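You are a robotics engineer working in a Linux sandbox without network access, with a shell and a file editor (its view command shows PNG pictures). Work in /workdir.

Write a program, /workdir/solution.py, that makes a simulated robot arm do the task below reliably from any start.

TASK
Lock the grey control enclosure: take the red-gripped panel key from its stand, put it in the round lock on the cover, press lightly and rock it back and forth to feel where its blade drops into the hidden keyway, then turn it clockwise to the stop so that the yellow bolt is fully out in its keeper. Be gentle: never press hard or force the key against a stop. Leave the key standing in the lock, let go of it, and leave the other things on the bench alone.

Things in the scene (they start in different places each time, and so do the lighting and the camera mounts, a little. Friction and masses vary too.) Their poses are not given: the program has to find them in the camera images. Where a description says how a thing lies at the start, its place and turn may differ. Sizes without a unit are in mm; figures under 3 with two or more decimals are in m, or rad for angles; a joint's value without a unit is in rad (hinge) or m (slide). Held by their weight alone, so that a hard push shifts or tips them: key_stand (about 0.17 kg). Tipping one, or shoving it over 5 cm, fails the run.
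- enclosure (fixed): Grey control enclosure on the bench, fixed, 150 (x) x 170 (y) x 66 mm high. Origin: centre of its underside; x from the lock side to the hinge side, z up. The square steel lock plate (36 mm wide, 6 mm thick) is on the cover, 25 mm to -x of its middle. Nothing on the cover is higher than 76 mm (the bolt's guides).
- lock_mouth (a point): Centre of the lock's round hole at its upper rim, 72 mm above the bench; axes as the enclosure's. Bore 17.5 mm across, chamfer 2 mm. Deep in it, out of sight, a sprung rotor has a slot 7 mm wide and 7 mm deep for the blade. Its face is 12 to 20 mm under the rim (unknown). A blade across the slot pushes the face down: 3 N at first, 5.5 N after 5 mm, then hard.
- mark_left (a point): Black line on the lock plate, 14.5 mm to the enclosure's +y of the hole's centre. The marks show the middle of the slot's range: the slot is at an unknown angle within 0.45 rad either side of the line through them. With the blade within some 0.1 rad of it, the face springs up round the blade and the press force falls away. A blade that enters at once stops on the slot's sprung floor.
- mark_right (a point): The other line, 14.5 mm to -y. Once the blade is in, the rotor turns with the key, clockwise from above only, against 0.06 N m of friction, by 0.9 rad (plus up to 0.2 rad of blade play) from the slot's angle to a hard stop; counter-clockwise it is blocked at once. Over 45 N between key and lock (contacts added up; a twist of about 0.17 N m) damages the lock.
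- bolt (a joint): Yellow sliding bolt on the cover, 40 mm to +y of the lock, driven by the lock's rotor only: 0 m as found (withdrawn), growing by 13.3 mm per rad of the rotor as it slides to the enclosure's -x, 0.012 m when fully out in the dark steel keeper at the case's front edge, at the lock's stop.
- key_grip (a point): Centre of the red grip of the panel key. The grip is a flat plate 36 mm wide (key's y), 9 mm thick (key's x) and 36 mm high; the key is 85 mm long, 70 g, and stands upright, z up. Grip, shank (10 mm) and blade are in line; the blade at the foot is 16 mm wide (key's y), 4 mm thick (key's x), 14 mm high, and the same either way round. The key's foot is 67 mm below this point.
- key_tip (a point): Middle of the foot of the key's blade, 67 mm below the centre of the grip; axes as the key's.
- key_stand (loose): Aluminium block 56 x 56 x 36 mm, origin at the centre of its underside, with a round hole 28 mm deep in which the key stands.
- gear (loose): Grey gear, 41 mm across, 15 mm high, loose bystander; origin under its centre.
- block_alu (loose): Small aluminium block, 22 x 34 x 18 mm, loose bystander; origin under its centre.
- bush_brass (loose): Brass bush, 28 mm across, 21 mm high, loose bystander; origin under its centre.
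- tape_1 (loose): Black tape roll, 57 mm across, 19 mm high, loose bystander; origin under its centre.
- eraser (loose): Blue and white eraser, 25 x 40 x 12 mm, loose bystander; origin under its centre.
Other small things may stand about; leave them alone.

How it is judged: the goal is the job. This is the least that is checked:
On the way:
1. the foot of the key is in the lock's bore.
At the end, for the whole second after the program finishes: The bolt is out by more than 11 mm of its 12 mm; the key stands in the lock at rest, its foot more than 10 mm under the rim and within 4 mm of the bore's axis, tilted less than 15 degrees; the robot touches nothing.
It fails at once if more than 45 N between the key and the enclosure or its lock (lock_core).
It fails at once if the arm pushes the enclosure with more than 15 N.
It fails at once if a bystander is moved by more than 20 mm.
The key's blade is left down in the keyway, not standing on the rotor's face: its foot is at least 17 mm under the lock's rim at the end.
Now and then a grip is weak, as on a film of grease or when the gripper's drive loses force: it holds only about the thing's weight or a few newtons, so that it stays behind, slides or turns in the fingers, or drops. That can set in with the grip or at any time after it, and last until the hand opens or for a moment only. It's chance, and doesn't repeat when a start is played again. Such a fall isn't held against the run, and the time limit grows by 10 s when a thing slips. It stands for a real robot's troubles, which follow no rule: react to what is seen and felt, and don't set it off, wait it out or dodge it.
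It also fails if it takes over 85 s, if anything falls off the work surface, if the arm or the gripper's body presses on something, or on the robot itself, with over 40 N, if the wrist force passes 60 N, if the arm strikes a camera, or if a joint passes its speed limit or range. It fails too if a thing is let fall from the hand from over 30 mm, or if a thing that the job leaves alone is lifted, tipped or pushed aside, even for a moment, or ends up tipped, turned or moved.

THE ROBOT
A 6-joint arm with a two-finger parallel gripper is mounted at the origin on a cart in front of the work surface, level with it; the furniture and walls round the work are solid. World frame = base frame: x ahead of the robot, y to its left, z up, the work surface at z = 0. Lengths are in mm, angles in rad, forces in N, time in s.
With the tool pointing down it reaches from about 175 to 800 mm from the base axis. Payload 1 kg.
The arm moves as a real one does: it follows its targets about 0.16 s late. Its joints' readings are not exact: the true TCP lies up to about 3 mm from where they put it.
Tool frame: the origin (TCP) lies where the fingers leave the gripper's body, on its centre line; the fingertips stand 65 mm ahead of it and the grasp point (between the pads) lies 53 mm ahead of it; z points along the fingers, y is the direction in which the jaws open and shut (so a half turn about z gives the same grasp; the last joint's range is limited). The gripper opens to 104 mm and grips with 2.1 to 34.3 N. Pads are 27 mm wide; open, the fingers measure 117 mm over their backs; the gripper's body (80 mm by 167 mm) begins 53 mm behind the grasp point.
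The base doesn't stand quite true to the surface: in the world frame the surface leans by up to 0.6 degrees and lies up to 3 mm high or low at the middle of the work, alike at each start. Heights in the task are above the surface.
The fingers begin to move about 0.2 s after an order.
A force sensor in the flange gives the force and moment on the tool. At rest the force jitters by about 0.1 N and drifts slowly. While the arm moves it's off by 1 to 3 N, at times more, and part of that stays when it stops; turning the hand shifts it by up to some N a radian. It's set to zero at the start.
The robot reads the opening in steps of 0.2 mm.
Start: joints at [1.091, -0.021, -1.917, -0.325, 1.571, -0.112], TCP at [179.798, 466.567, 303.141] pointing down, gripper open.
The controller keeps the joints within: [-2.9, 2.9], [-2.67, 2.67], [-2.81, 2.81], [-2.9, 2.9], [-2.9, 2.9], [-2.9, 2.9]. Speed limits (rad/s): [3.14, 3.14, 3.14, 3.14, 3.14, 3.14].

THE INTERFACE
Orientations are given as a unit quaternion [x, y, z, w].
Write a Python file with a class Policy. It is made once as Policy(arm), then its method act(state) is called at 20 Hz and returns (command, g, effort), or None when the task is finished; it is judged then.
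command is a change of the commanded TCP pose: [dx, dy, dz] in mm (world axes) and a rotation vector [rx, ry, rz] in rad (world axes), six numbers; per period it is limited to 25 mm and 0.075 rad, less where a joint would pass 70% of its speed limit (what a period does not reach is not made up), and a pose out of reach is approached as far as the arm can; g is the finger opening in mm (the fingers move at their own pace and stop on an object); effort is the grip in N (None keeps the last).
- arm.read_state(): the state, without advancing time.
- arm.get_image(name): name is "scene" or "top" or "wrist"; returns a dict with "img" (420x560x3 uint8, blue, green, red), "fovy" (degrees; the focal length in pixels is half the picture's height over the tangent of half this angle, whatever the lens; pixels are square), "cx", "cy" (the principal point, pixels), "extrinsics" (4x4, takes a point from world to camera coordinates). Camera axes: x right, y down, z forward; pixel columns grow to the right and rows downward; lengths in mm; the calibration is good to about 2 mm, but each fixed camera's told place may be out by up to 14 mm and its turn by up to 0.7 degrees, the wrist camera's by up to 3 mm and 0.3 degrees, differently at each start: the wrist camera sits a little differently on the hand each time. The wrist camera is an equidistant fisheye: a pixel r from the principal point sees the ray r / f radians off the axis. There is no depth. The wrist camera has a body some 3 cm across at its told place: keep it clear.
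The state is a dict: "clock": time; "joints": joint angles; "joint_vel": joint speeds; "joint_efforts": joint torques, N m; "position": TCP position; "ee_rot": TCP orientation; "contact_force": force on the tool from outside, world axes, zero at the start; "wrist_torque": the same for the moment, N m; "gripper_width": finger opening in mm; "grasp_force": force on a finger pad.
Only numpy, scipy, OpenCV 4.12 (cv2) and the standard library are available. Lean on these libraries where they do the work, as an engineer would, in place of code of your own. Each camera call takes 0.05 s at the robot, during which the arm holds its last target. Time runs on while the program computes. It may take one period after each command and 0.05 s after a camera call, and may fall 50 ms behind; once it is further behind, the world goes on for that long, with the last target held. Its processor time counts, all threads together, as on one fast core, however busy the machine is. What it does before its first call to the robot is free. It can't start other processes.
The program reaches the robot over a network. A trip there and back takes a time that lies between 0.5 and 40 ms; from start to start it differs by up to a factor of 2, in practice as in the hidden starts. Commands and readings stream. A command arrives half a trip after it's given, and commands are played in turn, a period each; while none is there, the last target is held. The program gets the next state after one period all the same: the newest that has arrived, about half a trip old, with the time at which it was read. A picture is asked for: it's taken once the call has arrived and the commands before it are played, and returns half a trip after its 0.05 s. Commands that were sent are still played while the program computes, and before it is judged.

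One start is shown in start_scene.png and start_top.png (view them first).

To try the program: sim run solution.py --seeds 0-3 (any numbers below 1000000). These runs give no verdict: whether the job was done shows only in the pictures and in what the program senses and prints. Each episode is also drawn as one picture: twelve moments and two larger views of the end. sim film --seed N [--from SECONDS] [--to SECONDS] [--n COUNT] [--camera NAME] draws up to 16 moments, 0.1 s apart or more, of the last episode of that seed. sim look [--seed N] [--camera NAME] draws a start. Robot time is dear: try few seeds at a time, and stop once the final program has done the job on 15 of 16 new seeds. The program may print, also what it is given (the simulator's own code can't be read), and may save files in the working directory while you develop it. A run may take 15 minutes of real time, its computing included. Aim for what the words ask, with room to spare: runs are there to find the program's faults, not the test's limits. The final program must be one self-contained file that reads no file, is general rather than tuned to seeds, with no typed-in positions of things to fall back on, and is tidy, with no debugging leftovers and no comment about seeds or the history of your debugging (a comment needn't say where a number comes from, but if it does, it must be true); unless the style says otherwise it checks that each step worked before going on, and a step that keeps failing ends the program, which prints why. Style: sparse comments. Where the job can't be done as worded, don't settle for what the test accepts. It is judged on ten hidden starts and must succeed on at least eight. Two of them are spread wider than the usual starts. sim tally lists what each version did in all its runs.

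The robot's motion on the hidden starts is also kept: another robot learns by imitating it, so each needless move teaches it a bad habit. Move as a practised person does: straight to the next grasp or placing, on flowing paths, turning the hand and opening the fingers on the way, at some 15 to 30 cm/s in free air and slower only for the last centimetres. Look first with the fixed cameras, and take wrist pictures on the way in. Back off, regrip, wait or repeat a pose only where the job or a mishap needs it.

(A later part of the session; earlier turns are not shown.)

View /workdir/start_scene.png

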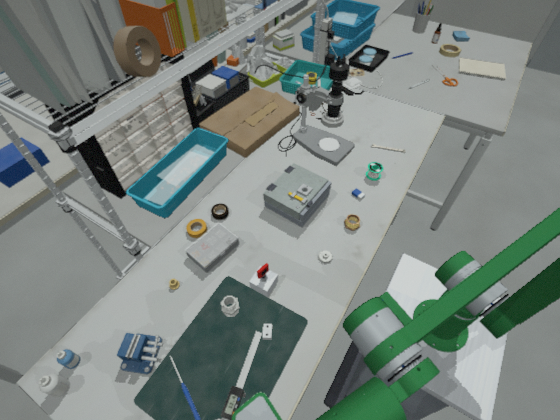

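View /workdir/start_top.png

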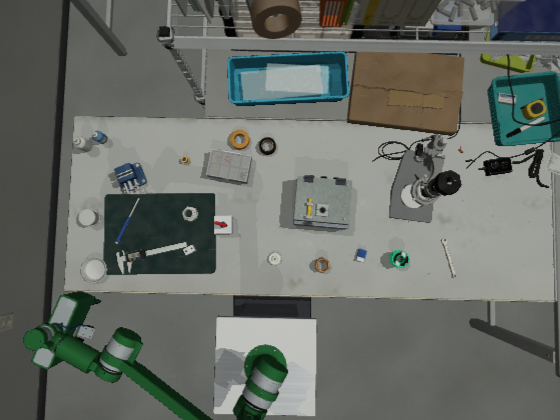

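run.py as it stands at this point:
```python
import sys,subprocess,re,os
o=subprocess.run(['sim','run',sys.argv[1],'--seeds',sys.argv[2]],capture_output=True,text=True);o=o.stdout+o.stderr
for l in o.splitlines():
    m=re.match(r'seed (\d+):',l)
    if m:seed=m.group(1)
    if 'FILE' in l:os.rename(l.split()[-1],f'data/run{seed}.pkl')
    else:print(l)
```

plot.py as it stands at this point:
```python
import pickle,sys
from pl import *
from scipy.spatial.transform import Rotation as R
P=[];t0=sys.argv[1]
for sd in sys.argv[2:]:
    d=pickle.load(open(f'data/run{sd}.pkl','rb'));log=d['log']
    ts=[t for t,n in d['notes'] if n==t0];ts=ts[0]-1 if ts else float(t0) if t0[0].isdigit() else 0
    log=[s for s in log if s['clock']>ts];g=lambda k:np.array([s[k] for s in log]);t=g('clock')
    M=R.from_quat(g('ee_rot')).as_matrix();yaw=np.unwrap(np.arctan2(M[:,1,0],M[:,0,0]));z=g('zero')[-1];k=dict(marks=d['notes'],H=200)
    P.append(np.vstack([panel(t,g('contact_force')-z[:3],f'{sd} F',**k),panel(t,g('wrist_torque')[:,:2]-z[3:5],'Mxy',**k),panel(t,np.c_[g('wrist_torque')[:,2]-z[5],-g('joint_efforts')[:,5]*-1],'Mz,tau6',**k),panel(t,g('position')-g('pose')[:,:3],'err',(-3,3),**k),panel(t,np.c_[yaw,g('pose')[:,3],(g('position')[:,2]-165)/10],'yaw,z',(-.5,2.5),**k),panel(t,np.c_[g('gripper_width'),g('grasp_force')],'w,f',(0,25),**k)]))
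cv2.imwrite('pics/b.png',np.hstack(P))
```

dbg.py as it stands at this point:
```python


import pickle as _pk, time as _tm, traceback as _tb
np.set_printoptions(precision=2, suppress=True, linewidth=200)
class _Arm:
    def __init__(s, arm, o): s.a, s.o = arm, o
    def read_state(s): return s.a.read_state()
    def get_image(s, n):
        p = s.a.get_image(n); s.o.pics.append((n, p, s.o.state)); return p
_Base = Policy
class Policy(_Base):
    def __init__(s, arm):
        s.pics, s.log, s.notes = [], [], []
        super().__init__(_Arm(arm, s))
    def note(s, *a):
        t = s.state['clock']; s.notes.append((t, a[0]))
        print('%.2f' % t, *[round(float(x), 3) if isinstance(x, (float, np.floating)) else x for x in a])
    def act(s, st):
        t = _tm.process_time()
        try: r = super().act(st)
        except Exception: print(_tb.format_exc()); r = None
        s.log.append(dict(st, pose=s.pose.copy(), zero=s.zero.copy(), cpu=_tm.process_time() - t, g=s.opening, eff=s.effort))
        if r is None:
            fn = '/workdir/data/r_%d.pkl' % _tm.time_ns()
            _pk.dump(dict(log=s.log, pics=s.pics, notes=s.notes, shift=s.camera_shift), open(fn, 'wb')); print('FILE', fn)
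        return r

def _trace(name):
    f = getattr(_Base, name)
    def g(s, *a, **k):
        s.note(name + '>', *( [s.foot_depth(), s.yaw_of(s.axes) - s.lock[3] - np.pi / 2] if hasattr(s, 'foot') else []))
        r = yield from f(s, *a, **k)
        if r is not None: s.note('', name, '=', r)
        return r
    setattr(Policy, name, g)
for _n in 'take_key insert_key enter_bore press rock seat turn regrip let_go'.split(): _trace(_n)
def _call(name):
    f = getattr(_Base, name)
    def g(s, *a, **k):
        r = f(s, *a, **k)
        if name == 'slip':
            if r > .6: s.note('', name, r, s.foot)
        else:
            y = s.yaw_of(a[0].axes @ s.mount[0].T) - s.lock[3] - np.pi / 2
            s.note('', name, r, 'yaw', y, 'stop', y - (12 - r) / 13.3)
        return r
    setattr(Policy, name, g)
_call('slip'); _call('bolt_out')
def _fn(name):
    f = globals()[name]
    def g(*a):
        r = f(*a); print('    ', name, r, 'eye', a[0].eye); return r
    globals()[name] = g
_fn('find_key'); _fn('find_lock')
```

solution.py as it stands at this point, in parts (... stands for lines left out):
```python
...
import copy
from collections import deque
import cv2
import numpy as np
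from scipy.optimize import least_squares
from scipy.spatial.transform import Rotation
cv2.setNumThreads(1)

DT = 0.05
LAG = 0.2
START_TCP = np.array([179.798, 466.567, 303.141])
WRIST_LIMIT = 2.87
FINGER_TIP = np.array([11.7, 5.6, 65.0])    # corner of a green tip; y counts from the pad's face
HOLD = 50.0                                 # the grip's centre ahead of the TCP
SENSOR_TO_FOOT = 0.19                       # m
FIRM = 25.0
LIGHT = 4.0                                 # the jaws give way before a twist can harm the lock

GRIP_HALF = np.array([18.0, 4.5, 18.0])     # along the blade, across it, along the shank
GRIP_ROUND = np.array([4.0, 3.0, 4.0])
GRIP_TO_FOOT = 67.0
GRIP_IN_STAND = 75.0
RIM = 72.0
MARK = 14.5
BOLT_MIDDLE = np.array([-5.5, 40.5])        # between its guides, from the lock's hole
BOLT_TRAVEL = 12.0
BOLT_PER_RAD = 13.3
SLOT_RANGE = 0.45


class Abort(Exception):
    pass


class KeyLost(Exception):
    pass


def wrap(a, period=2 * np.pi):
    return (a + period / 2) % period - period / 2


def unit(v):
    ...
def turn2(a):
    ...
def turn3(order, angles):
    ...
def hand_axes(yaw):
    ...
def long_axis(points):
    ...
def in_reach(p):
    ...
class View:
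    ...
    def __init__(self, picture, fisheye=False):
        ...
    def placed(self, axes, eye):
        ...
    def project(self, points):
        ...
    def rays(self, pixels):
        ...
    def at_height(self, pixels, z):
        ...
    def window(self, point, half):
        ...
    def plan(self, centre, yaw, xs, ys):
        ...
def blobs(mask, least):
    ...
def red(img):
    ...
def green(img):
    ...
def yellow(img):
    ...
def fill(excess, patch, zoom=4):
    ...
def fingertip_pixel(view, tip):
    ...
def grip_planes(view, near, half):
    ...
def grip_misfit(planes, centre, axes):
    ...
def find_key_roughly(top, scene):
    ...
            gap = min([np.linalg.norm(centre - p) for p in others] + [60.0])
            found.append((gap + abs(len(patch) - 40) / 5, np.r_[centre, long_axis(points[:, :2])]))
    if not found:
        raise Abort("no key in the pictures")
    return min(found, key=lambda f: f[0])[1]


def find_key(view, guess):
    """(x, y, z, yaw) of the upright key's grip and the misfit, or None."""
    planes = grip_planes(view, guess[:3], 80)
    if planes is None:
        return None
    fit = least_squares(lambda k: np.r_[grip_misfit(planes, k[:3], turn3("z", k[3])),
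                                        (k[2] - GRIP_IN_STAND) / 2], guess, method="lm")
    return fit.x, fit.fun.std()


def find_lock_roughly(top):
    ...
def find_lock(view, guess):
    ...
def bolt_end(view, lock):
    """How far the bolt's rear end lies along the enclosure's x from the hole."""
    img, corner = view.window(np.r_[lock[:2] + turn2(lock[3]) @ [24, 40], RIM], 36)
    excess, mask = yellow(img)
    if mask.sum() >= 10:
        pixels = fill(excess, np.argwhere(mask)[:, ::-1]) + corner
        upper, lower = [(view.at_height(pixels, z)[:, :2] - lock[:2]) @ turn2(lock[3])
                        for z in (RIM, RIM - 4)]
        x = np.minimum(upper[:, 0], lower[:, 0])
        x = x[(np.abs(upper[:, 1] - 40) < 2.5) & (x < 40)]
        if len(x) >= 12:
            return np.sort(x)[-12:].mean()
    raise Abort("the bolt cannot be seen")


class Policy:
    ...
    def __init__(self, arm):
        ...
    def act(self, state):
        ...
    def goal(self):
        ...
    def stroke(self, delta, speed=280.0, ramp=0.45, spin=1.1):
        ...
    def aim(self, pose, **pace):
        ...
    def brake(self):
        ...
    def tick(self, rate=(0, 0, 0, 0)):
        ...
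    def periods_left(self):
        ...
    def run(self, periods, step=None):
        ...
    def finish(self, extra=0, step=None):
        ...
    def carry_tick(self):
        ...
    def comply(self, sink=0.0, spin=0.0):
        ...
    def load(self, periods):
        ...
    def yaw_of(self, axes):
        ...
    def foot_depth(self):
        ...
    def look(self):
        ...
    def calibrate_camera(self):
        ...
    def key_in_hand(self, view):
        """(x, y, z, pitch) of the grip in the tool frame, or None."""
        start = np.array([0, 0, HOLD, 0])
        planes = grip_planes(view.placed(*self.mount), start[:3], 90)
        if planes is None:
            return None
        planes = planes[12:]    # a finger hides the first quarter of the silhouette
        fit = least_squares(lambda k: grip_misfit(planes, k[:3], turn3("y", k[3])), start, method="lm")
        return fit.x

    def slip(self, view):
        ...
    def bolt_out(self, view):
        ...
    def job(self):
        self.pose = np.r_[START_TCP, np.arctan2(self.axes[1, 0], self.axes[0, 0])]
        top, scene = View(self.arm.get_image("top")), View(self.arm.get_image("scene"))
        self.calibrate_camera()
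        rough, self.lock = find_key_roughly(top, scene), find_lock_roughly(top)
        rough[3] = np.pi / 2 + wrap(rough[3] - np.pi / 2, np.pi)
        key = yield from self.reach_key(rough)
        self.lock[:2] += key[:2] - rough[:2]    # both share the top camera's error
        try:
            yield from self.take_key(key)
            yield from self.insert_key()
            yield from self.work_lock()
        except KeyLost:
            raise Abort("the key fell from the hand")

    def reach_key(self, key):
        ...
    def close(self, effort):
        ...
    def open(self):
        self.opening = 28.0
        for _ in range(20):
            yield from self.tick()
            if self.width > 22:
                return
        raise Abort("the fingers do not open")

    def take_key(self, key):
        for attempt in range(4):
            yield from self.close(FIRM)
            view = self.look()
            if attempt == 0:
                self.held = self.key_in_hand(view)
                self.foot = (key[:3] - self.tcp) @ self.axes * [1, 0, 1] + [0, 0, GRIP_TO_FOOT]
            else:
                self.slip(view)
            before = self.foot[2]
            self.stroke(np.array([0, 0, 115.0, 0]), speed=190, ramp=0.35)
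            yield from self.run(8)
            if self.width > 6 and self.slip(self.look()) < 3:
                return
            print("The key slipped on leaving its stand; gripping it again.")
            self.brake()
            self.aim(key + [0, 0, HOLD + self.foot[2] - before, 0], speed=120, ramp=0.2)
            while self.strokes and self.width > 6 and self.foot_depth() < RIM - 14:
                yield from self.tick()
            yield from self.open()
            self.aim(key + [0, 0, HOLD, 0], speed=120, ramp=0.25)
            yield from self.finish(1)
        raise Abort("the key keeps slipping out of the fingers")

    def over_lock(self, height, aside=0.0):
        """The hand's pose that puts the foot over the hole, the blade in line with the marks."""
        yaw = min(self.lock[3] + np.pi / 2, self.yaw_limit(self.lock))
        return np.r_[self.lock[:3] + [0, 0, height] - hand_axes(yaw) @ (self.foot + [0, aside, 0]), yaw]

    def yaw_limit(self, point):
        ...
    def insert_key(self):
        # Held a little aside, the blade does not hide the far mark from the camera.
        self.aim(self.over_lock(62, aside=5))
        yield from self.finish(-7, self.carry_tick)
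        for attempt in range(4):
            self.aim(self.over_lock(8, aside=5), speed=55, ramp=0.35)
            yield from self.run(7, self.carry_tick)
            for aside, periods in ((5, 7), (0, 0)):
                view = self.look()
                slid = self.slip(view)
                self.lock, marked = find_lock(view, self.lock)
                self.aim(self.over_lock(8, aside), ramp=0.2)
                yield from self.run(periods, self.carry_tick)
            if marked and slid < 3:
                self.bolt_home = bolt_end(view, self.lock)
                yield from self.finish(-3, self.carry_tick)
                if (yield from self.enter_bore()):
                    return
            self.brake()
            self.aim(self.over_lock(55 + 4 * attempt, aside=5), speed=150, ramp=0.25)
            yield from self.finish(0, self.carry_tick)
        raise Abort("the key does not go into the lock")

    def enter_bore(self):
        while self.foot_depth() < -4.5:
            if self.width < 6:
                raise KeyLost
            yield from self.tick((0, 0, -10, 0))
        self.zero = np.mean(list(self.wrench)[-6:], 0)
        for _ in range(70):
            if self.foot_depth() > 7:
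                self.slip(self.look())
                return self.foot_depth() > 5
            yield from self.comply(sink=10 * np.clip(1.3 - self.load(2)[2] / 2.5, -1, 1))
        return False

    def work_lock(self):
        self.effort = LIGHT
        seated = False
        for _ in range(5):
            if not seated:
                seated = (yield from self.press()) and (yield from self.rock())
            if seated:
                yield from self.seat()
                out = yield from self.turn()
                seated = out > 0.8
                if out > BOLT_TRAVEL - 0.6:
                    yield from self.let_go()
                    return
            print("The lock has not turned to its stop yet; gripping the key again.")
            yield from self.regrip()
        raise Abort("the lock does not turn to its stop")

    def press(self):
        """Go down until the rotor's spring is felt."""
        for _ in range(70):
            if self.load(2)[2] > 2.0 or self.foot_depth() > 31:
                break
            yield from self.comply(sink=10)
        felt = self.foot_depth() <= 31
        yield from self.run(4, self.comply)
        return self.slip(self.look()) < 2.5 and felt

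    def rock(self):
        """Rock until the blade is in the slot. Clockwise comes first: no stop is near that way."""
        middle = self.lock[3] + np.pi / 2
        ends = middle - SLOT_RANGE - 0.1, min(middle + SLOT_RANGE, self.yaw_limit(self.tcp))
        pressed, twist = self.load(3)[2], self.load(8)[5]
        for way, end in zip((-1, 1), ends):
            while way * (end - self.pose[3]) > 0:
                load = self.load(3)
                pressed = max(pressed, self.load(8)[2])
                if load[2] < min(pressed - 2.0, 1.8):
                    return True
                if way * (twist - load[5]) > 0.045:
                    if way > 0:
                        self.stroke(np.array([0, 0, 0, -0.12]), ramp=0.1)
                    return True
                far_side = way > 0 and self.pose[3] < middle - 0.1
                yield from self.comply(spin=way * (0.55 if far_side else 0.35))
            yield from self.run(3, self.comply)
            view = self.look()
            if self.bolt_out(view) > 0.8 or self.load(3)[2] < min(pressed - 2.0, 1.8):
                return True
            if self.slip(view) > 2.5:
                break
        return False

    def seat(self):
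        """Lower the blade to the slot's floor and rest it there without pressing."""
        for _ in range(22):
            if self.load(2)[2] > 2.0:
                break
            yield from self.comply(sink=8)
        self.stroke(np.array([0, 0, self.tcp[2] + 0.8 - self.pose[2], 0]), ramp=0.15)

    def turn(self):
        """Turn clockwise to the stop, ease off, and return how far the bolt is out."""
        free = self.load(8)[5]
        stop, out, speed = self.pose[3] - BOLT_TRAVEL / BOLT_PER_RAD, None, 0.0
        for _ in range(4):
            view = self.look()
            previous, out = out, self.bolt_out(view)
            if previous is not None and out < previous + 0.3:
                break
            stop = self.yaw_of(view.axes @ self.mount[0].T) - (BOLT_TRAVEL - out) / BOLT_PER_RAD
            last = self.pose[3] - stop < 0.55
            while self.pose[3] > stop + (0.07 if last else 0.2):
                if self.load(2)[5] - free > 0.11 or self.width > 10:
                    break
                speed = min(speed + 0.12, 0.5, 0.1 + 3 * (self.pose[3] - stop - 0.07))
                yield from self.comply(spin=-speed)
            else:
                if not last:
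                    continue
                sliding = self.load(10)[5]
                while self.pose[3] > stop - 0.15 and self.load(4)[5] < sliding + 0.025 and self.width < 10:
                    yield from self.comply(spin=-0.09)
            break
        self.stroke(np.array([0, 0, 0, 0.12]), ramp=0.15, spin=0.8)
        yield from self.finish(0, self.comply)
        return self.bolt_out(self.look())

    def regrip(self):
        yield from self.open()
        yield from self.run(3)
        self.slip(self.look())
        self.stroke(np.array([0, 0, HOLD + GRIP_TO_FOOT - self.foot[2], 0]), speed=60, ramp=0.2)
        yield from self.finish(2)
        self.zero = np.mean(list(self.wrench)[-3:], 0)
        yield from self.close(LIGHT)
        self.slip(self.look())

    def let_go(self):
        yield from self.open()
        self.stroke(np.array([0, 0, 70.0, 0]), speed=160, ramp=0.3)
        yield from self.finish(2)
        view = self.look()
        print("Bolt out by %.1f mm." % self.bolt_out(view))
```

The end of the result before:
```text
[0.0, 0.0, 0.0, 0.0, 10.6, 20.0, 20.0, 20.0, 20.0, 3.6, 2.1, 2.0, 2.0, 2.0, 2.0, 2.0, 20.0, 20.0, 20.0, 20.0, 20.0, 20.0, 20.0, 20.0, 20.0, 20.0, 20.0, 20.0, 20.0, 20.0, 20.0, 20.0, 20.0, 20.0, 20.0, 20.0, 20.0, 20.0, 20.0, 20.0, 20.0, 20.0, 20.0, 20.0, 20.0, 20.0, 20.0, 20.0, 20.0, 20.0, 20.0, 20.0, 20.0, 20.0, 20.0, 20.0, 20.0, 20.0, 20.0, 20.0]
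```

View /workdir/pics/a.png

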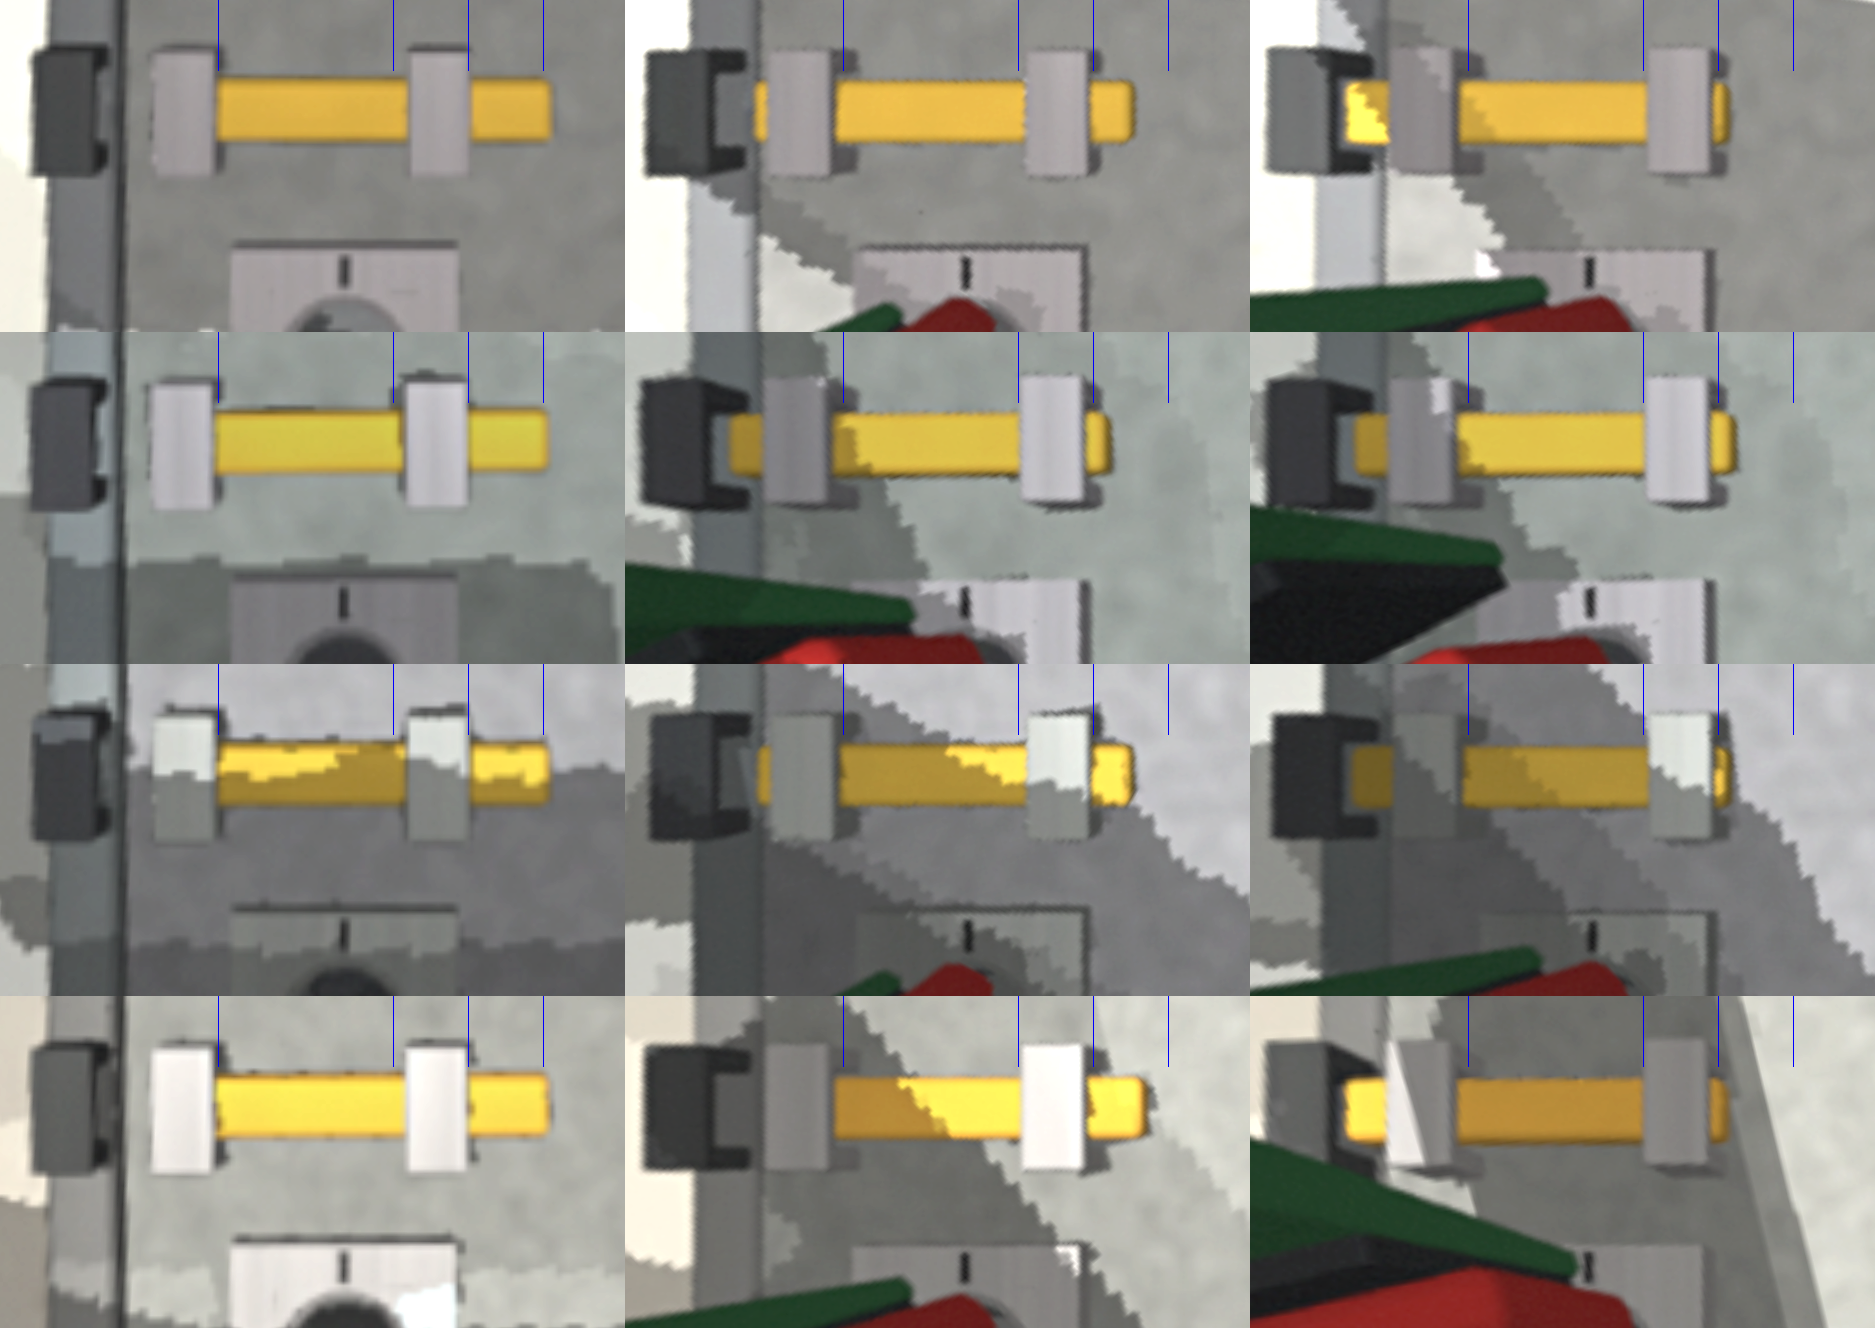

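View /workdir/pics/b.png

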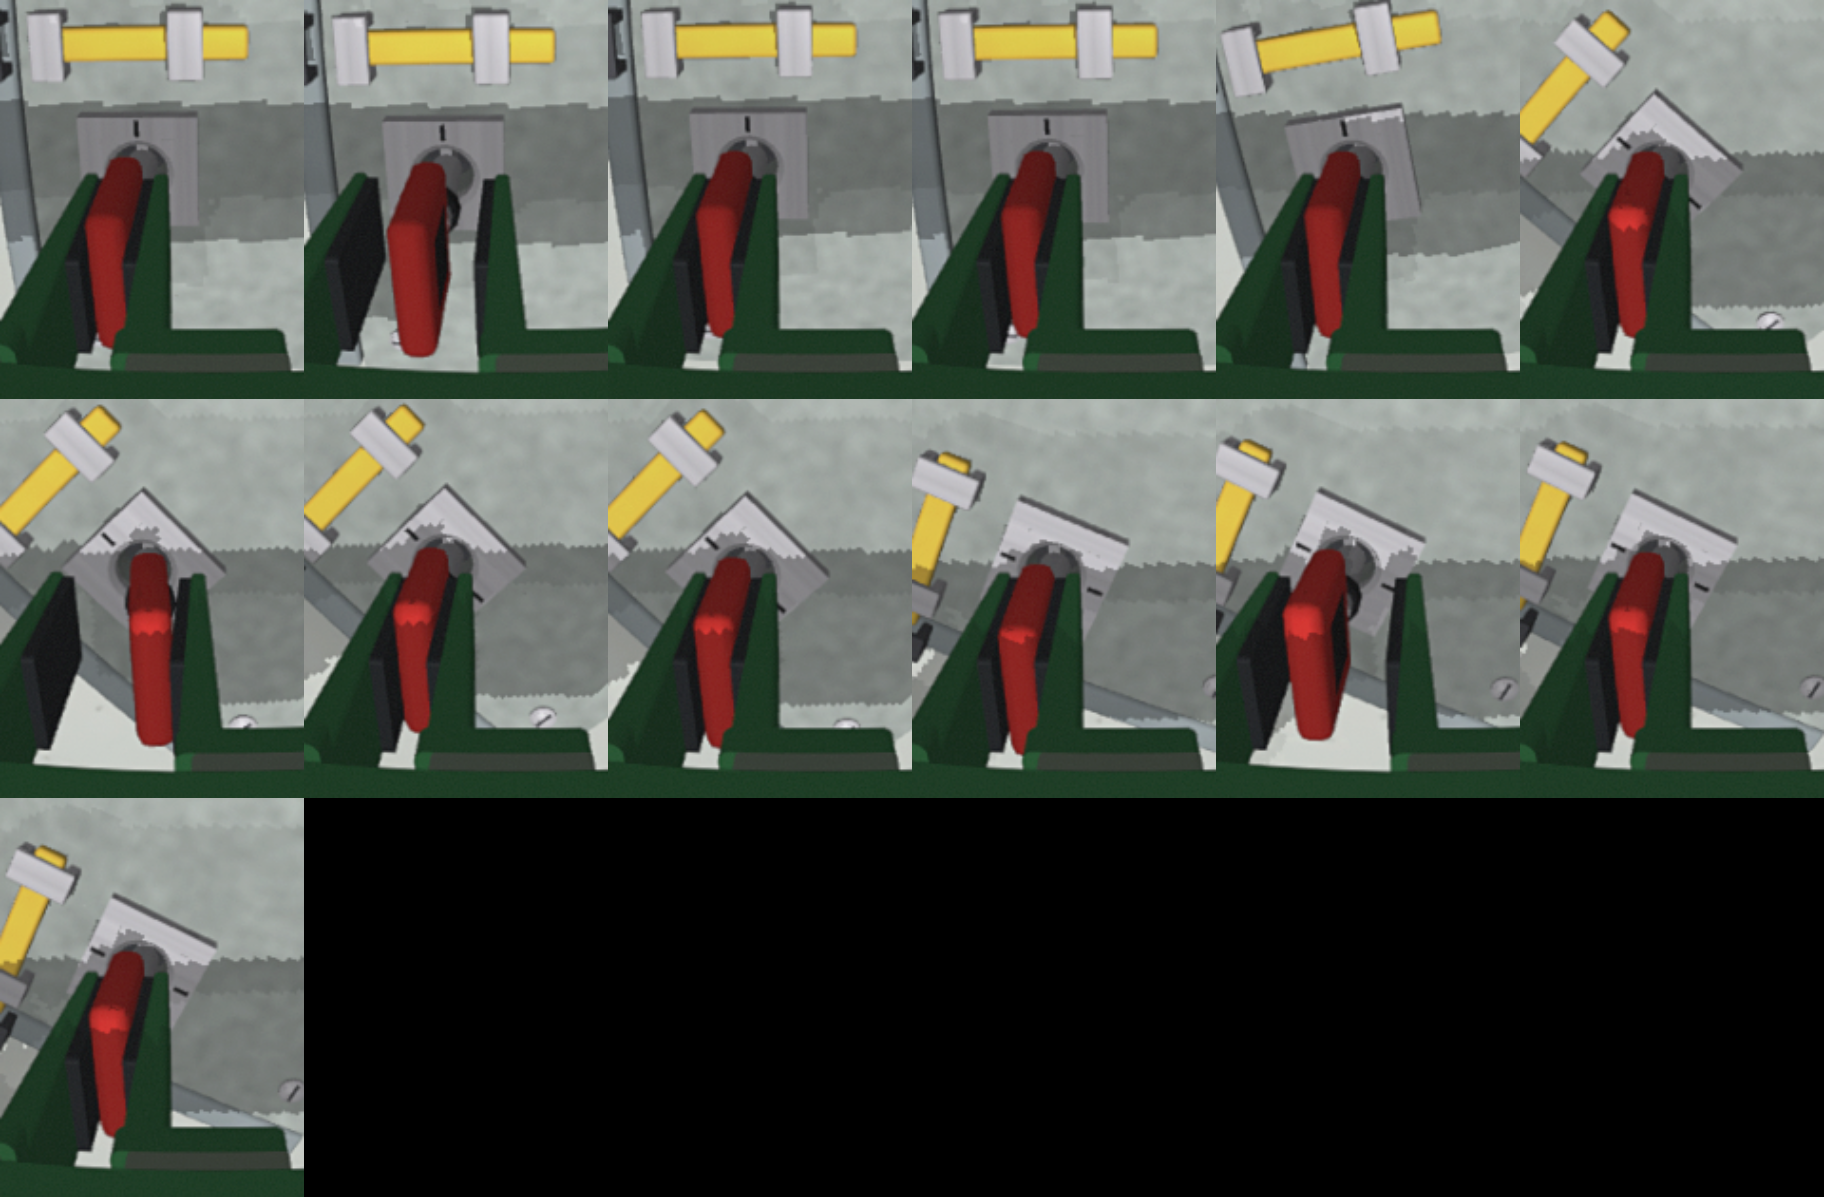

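```bash
cd /workdir; python3 - <<'E'
s=open('solution.py').read()
def rep(a,b):
    global s
    assert s.count(a)==1,a
    s=s.replace(a,b)
rep("HOLD = 50.0 ","HOLD = 52.0 ");rep("FIRM = 25.0","FIRM = 18.0");rep("(RIM, RIM - 4)","(RIM, RIM - 2.5)")
rep("SLOT_RANGE = 0.45\n","SLOT_RANGE = 0.45\nROTOR_FRICTION = 0.06\n")
rep('''        fit = least_squares(lambda k: grip_misfit(planes, k[:3], turn3("y", k[3])), start, method="lm")
        return fit.x
''','''        return least_squares(lambda k: np.r_[grip_misfit(planes, k[:3], turn3("y", k[3])), k[0] / 15, 3 * k[3]],
                             start, method="lm").x
''')
a=s.index("    def take_key");b=s.index("    def over_lock")
s=s[:a]+'''    def take_key(self, key):
        for attempt in range(5):
            yield from self.close(FIRM)
            view = self.look()
            if attempt == 0:
                self.held = self.key_in_hand(view)
                self.foot = (key[:3] - self.tcp) @ self.axes * [1, 0, 1] + [0, 0, GRIP_TO_FOOT]
            self.slip(view)
            before = self.foot[2]
            self.stroke(np.array([0, 0, 115.0, 0]), speed=190, ramp=0.35)
            yield from self.run(8)
            if self.width > 6 and self.slip(self.look()) < 1.5 and self.state["grasp_force"] > 0.3 * FIRM:
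                return
            print("The grip is not holding; putting the key down and gripping it again.")
            self.brake()
            self.aim(key + [0, 0, HOLD + self.foot[2] - before, 0], speed=150, ramp=0.2)
            while self.strokes and self.width > 6 and self.foot_depth() < RIM - 14:
                yield from self.tick()
            yield from self.open()
            self.aim(key + [0, 0, HOLD, 0], speed=120, ramp=0.25)
            yield from self.finish(1)
        raise Abort("the key keeps slipping out of the fingers")

'''+s[b:]
rep("                slid = self.slip(view)\n","                self.slip(view)\n");rep("if marked and slid < 3:","if marked:")
rep('''    def enter_bore(self):
        while''','''    def enter_bore(self):
        self.slip(self.look())
        while''')
a=s.index("    def work_lock")
s=s[:a]+'''    def work_lock(self):
        self.effort = LIGHT
        out = 0.0
        for _ in range(6):
            before = out
            if out > 0.8 or ((yield from self.press()) and (yield from self.rock())):
                yield from self.seat()
                out = yield from self.turn()
                if out > BOLT_TRAVEL - 0.5:
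                    return
            if out < before + 0.8 or self.slip(self.look()) > 1.5:
                print("The key has slipped or makes no headway; gripping it again.")
                yield from self.regrip()
        raise Abort("the lock does not turn to its stop")

    def press(self):
        """Go down until the rotor's spring is felt."""
        for _ in range(70):
            if self.load(2)[2] > 2.0 or self.foot_depth() > 33:
                break
            yield from self.comply(sink=10)
        felt = self.load(2)[2] > 2.0
        yield from self.run(4, self.comply)
        return self.slip(self.look()) < 2.5 and felt

    def rock(self):
        """Rock until the blade is in the slot. Clockwise comes first: no stop is near that way."""
        middle = self.lock[3] + np.pi / 2
        ends = middle - SLOT_RANGE - 0.12, min(middle + SLOT_RANGE, self.yaw_limit(self.tcp))
        pressed = self.load(3)[2]
        for way, end in zip((-1, 1), ends):
            while way * (end - self.pose[3]) > 0:
                pressed = max(pressed, self.load(8)[2])
                if self.load(3)[2] < min(pressed - 2.0, 1.8):
                    return True
                if way > 0 and (self.load(3)[5] < self.load(14)[5] - 0.045 or self.width > 9.6):
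                    self.stroke(np.array([0, 0, 0, -0.12]), ramp=0.1)
                    return True
                already_felt = way > 0 and self.pose[3] < middle - 0.1
                yield from self.comply(spin=way * (0.55 if already_felt else 0.35))
            yield from self.run(3, self.comply)
            view = self.look()
            if self.bolt_out(view) > 0.7 or self.load(3)[2] < min(pressed - 2.0, 1.8):
                return True
            if self.slip(view) > 2.5:
                break
        return False

    def seat(self):
        """Lower the blade to the slot's floor and take the press off."""
        for _ in range(24):
            if self.load(2)[2] > 2.0:
                self.stroke(np.array([0, 0, 2.8, 0]), ramp=0.15)
                return
            yield from self.comply(sink=8)

    def turn(self):
        """Turn clockwise to the stop, ease off, and return how far the bolt is out."""
        start, unloaded, speed, out = self.pose[3], self.load(4)[5], 0.0, -np.inf
        for _ in range(4):
            view = self.look()
            before, out = out, self.bolt_out(view)
            if out < before + 0.3:
                break
            stop = self.yaw_of(view.axes @ self.mount[0].T) - (BOLT_TRAVEL - out) / BOLT_PER_RAD
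            near = self.pose[3] - stop < 0.55
            while self.pose[3] > stop + (0.06 if near else 0.2) and self.width < 10.2:
                speed = min(speed + 0.12, 0.5, 0.1 + 3 * (self.pose[3] - stop - 0.06))
                yield from self.comply(spin=-speed)
            if self.width >= 10.2:
                break
            if near:
                # The twist reading drifts as the hand turns, so only a recent level will do.
                sliding = self.load(8)[5]
                if start - self.pose[3] < 0.45:
                    sliding = max(sliding, unloaded + ROTOR_FRICTION)
                yield from self.feel_stop(stop - 0.2, sliding)
                break
        self.stroke(np.array([0, 0, 0, 0.12]), ramp=0.15, spin=0.8)
        yield from self.finish(0, self.comply)
        return self.bolt_out(self.look())

    def feel_stop(self, end, sliding):
        width = self.width
        while self.pose[3] > end and self.load(4)[5] < sliding + 0.03 and self.width < width + 0.7:
            yield from self.comply(spin=-0.09)

    def regrip(self):
        self.slip(self.look())
        rise = HOLD + GRIP_TO_FOOT - self.foot[2] + 2.8 * (self.load(3)[2] > 2.0)
        self.stroke(np.array([0, 0, rise, 0]), speed=60, ramp=0.25)
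        yield from self.open()
        yield from self.finish(2)
        yield from self.grip_in_lock()

    def grip_in_lock(self):
        self.zero = np.mean(list(self.wrench)[-4:], 0) - [0, 0, KEY_WEIGHT, 0, 0, 0]
        yield from self.close(LIGHT)
        self.slip(self.look())

    def let_go(self):
        yield from self.open()
        self.stroke(np.array([0, 0, 70.0, 0]), speed=160, ramp=0.3)
        yield from self.finish(2)
        if not self.stands_in_lock(self.look()):
            raise Abort("the key is not seen standing in the lock")
        print("Locked: the bolt is out and the key stands in the lock.")

    def stands_in_lock(self, view):
        guess = np.r_[self.lock[:2], RIM + GRIP_TO_FOOT - 20, self.pose[3]]
        found = find_key(view, guess, guess[2])
        return found is not None and np.linalg.norm(found[0][:2] - guess[:2]) < 18 and found[1] < 1.5

    def retake_from_lock(self):
        """After a drop: grip the key again if it has landed upright in the bore."""
        self.brake()
        self.opening = 50.0
        self.aim(np.r_[self.lock[:2], RIM + GRIP_TO_FOOT + HOLD + 35, self.pose[3]], ramp=0.25)
        yield from self.finish(4)
        view = self.look()
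        if not self.stands_in_lock(view):
            raise Abort("the key fell from the hand and does not stand where it can be gripped")
        self.lock = find_lock(view, self.lock)[0]
        self.bolt_home = bolt_end(view, self.lock)
        self.opening = 36.0
        self.aim(np.r_[self.lock[:2], RIM + GRIP_TO_FOOT + HOLD - 17, self.pose[3]], speed=120, ramp=0.3)
        yield from self.finish(4)
        yield from self.grip_in_lock()
'''
rep("def find_key(view, guess):","def find_key(view, guess, height=GRIP_IN_STAND):");rep("(k[2] - GRIP_IN_STAND) / 2]","(k[2] - height) / 2]")
rep("GRIP_IN_STAND = 75.0\n","GRIP_IN_STAND = 75.0\nKEY_WEIGHT = 0.69\n")
rep('''            yield from self.take_key(key)
            yield from self.insert_key()
            yield from self.work_lock()
        except KeyLost:
            raise Abort("the key fell from the hand")
''','''            yield from self.take_key(key)
            yield from self.insert_key()
        except KeyLost:
            yield from self.retake_from_lock()
        yield from self.work_lock()
        yield from self.let_go()
''')
rep('''class KeyLost(Exception):
    pass
''','''class KeyLost(Abort):
    def __str__(self):
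        return "the key is not in the hand"
''')
rep("LAG = 0.2\n","")
open('solution.py','w').write(s)
E
sed -i 's/seat turn regrip let_go/seat turn feel_stop regrip let_go retake_from_lock/' dbg.py
cat solution.py dbg.py > dev.py; python3 run.py dev.py 6,9-13 | grep -v -e drawn -e printed; python3 plot.py 'enter_bore>' 6 9 10
```

View /workdir/pics/b.png

```text
seed 6: ran (17.51 s)
  peaks (forces smoothed over 0.04 s; joint_speed as a share of its limit): {'wrist_N': 3.19, 'joint_speed': 0.45}
         find_key (array([468.07, 126.74,  72.18,   2.43]), np.float64(0.29916819447188653)) eye [411.67 203.98 315.72]
         find_key (array([467.84, 127.14,  72.89,   2.44]), np.float64(0.2081734289470868)) eye [422.65 193.58 265.84]
    3.24 take_key>
    4.05 insert_key> 48.424 0.941
    5.46  slip 5.553 [  0.29   0.   124.92]
         find_lock (array([ 503.74, -136.22,   72.  ,   -0.08]), True) eye [527.93 -50.1  328.52]
         find_lock (array([ 503.69, -136.2 ,   72.  ,   -0.08]), True) eye [529.6  -59.54 316.71]
    6.38 enter_bore> -16.482 -0.003
    8.13  enter_bore = True
    8.13 press> 7.442 -0.002
    9.89  press = True
    9.89 rock> 23.121 -0.002
    11.76  bolt_out 2.459 yaw -0.563 stop -1.28
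    11.76  rock = True
    11.76 seat> 23.94 -0.562
    11.76 turn> 23.94 -0.562
    11.76  bolt_out 2.506 yaw -0.569 stop -1.283
    12.97  bolt_out 8.479 yaw -1.014 stop -1.279
    13.53 feel_stop> 22.1 -1.196
    14.98  bolt_out 12.2 yaw -1.274 stop -1.259
    14.98  turn = 12.2
    14.98 let_go> 21.561 -1.278
         find_key (array([ 502.85, -135.35,  117.06,    0.28]), np.float64(0.21401403795705104)) eye [ 585.55 -137.2   324.6 ]
    Locked: the bolt is out and the key stands in the lock.
seed 9: ran (4.07 s)
  peaks (forces smoothed over 0.04 s; joint_speed as a share of its limit): {'wrist_N': 0.88, 'joint_speed': 0.22}
         find_key (array([419.17,  55.52,  52.09,   1.35]), np.float64(2.0553031126646113)) eye [480.26 150.97 316.44]
         find_key (array([419.4 ,  56.4 ,  54.5 ,   1.34]), np.float64(1.7895926480143256)) eye [466.76 130.76 251.62]
    Stopped: the red thing under the hand is not an upright key
seed 10: ran (17.91 s)
  peaks (forces smoothed over 0.04 s; joint_speed as a share of its limit): {'wrist_N': 3.9, 'joint_speed': 0.28}
         find_key (array([457.43, 120.03,  72.4 ,   1.66]), np.float64(0.24077634177445595)) eye [472.23 216.07 318.88]
         find_key (array([457.47, 120.36,  72.98,   1.67]), np.float64(0.1863992448255696)) eye [477.41 203.53 269.27]
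    3.22 take_key>
    3.97 insert_key> 46.801 0.013
    5.83  slip 0.6 [  0.31   0.   119.34]
         find_lock (array([ 484.19, -275.4 ,   72.  ,    0.09]), True) eye [ 497.31 -182.59  332.31]
         find_lock (array([ 484.07, -275.31,   72.  ,    0.09]), True) eye [ 498.3  -193.16  316.56]
    6.73 enter_bore> -16.089 -0.002
    8.43  enter_bore = True
    8.43 press> 7.02 -0.002
    9.79  press = True
    9.79 rock> 18.325 -0.004
    10.54  rock = True
    10.54 seat> 20.123 -0.191
    11.29 turn> 23.611 -0.247
    11.29  bolt_out -0.162 yaw -0.247 stop -1.162
    12.89  bolt_out 5.253 yaw -0.907 stop -1.414
    13.95 feel_stop> 23.915 -1.334
    15.40  bolt_out 12.356 yaw -1.411 stop -1.384
    15.40  turn = 12.356
    15.40 let_go> 22.749 -1.411
         find_key (array([ 484.33, -274.93,  115.79,    0.31]), np.float64(0.2703502594460524)) eye [ 567.94 -275.9   320.89]
    Locked: the bolt is out and the key stands in the lock.
seed 11: ran (18.41 s)
  peaks (forces smoothed over 0.04 s; joint_speed as a share of its limit): {'wrist_N': 3.57, 'joint_speed': 0.35}
         find_key (array([422.18, 115.45,  71.15,   0.94]), np.float64(0.4213427166914869)) eye [460.96 181.28 320.32]
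         find_key (array([421.83, 117.1 ,  71.88,   0.94]), np.float64(0.2676742742363177)) eye [483.51 167.7  268.23]
    3.12 take_key>
    3.87 insert_key> 47.933 -0.863
         find_lock (array([ 585.52, -292.99,   72.  ,    0.22]), True) eye [ 583.78 -196.94  331.74]
    6.28  slip 0.603 [ -0.04   0.   119.39]
         find_lock (array([ 584.87, -292.18,   72.  ,    0.22]), True) eye [ 585.95 -208.45  316.1 ]
    6.78 enter_bore> -16.084 -0.002
    8.48  enter_bore = True
    8.48 press> 7.021 -0.002
    9.94  press = True
    9.94 rock> 19.158 -0.004
    11.19  rock = True
    11.19 seat> 22.194 -0.365
    12.04 turn> 24.994 -0.422
    12.04  bolt_out 0.268 yaw -0.422 stop -1.304
    13.54  bolt_out 5.717 yaw -1.033 stop -1.506
    14.55 feel_stop> 25.872 -1.429
    15.90  bolt_out 12.571 yaw -1.495 stop -1.452
    15.90  turn = 12.571
    15.90 let_go> 24.913 -1.495
         find_key (array([ 584.49, -292.  ,  116.02,    0.34]), np.float64(0.2585749975756429)) eye [ 668.61 -285.1   318.88]
    Locked: the bolt is out and the key stands in the lock.
seed 12: ran (19.42 s)
  peaks (forces smoothed over 0.04 s; joint_speed as a share of its limit): {'wrist_N': 2.91, 'joint_speed': 0.38}
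         find_key (array([467.23,  65.14,  71.42,   1.06]), np.float64(0.3117358140331756)) eye [519.22 141.27 314.59]
         find_key (array([467.56,  65.44,  72.22,   1.05]), np.float64(0.24240121486329994)) eye [526.75 125.21 265.19]
    3.37 take_key>
    4.12 insert_key> 47.687 -0.775
         find_lock (array([ 586.04, -205.62,   72.  ,    0.27]), True) eye [ 581.64 -117.73  328.61]
         find_lock (array([ 586.12, -205.64,   72.  ,    0.27]), True) eye [ 583.99 -126.09  313.43]
    6.53 enter_bore> -16.094 -0.002
    8.24  enter_bore = True
    8.24 press> 7.026 -0.002
    9.39  press = True
    9.39 rock> 15.974 -0.005
    11.24  bolt_out -0.082 yaw -0.565 stop -1.474
    12.70  rock = True
    12.70 seat> 18.916 0.037
    13.50 turn> 21.775 0.094
    13.50  bolt_out -0.222 yaw 0.094 stop -0.825
    15.10  bolt_out 6.957 yaw -0.572 stop -0.951
    15.91 feel_stop> 22.599 -0.872
    16.91  bolt_out 11.567 yaw -0.907 stop -0.94
    16.91  turn = 11.567
    16.91 let_go> 21.622 -0.907
         find_key (array([ 585.65, -205.37,  116.58,    0.99]), np.float64(0.2177003320745338)) eye [ 648.46 -153.49  319.16]
    Locked: the bolt is out and the key stands in the lock.
seed 13: ran (19.77 s)
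  peaks (forces smoothed over 0.04 s; joint_speed as a share of its limit): {'wrist_N': 3.49, 'joint_speed': 0.3}
         find_key (array([451.05,  97.44,  73.15,   1.13]), np.float64(0.17032473249482502)) eye [506.78 176.84 315.24]
         find_key (array([451.  ,  97.55,  73.65,   1.13]), np.float64(0.1285138147646331)) eye [507.91 161.11 266.84]
    3.27 take_key>
    4.03 insert_key> 46.127 -0.226
         find_lock (array([ 452.5 , -101.97,   72.  ,   -0.19]), True) eye [486.2  -19.97 328.29]
         find_lock (array([ 452.41, -101.94,   72.  ,   -0.19]), True) eye [485.13 -27.7  313.27]
    6.08 enter_bore> -16.071 -0.003
    7.79  enter_bore = True
    7.79 press> 7.029 -0.002
    8.94  press = True
    8.94 rock> 16.423 -0.002
    10.80  bolt_out -0.144 yaw -0.567 stop -1.48
    10.80  slip 1.676 [  0.72   0.   117.68]
    12.90  rock = True
    12.90 seat> 17.075 0.266
    13.70 turn> 20.477 0.318
    13.70  bolt_out 0.208 yaw 0.318 stop -0.569
    15.26  bolt_out 6.783 yaw -0.316 stop -0.709
    16.06 feel_stop> 20.331 -0.627
    17.26  bolt_out 11.748 yaw -0.681 stop -0.7
    17.26  turn = 11.748
    17.26 let_go> 19.862 -0.681
         find_key (array([ 453.17, -101.71,  117.14,    0.76]), np.float64(0.17972111549579986)) eye [525.2  -63.87 319.63]
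    Locked: the bolt is out and the key stands in the lock.
6 run
```

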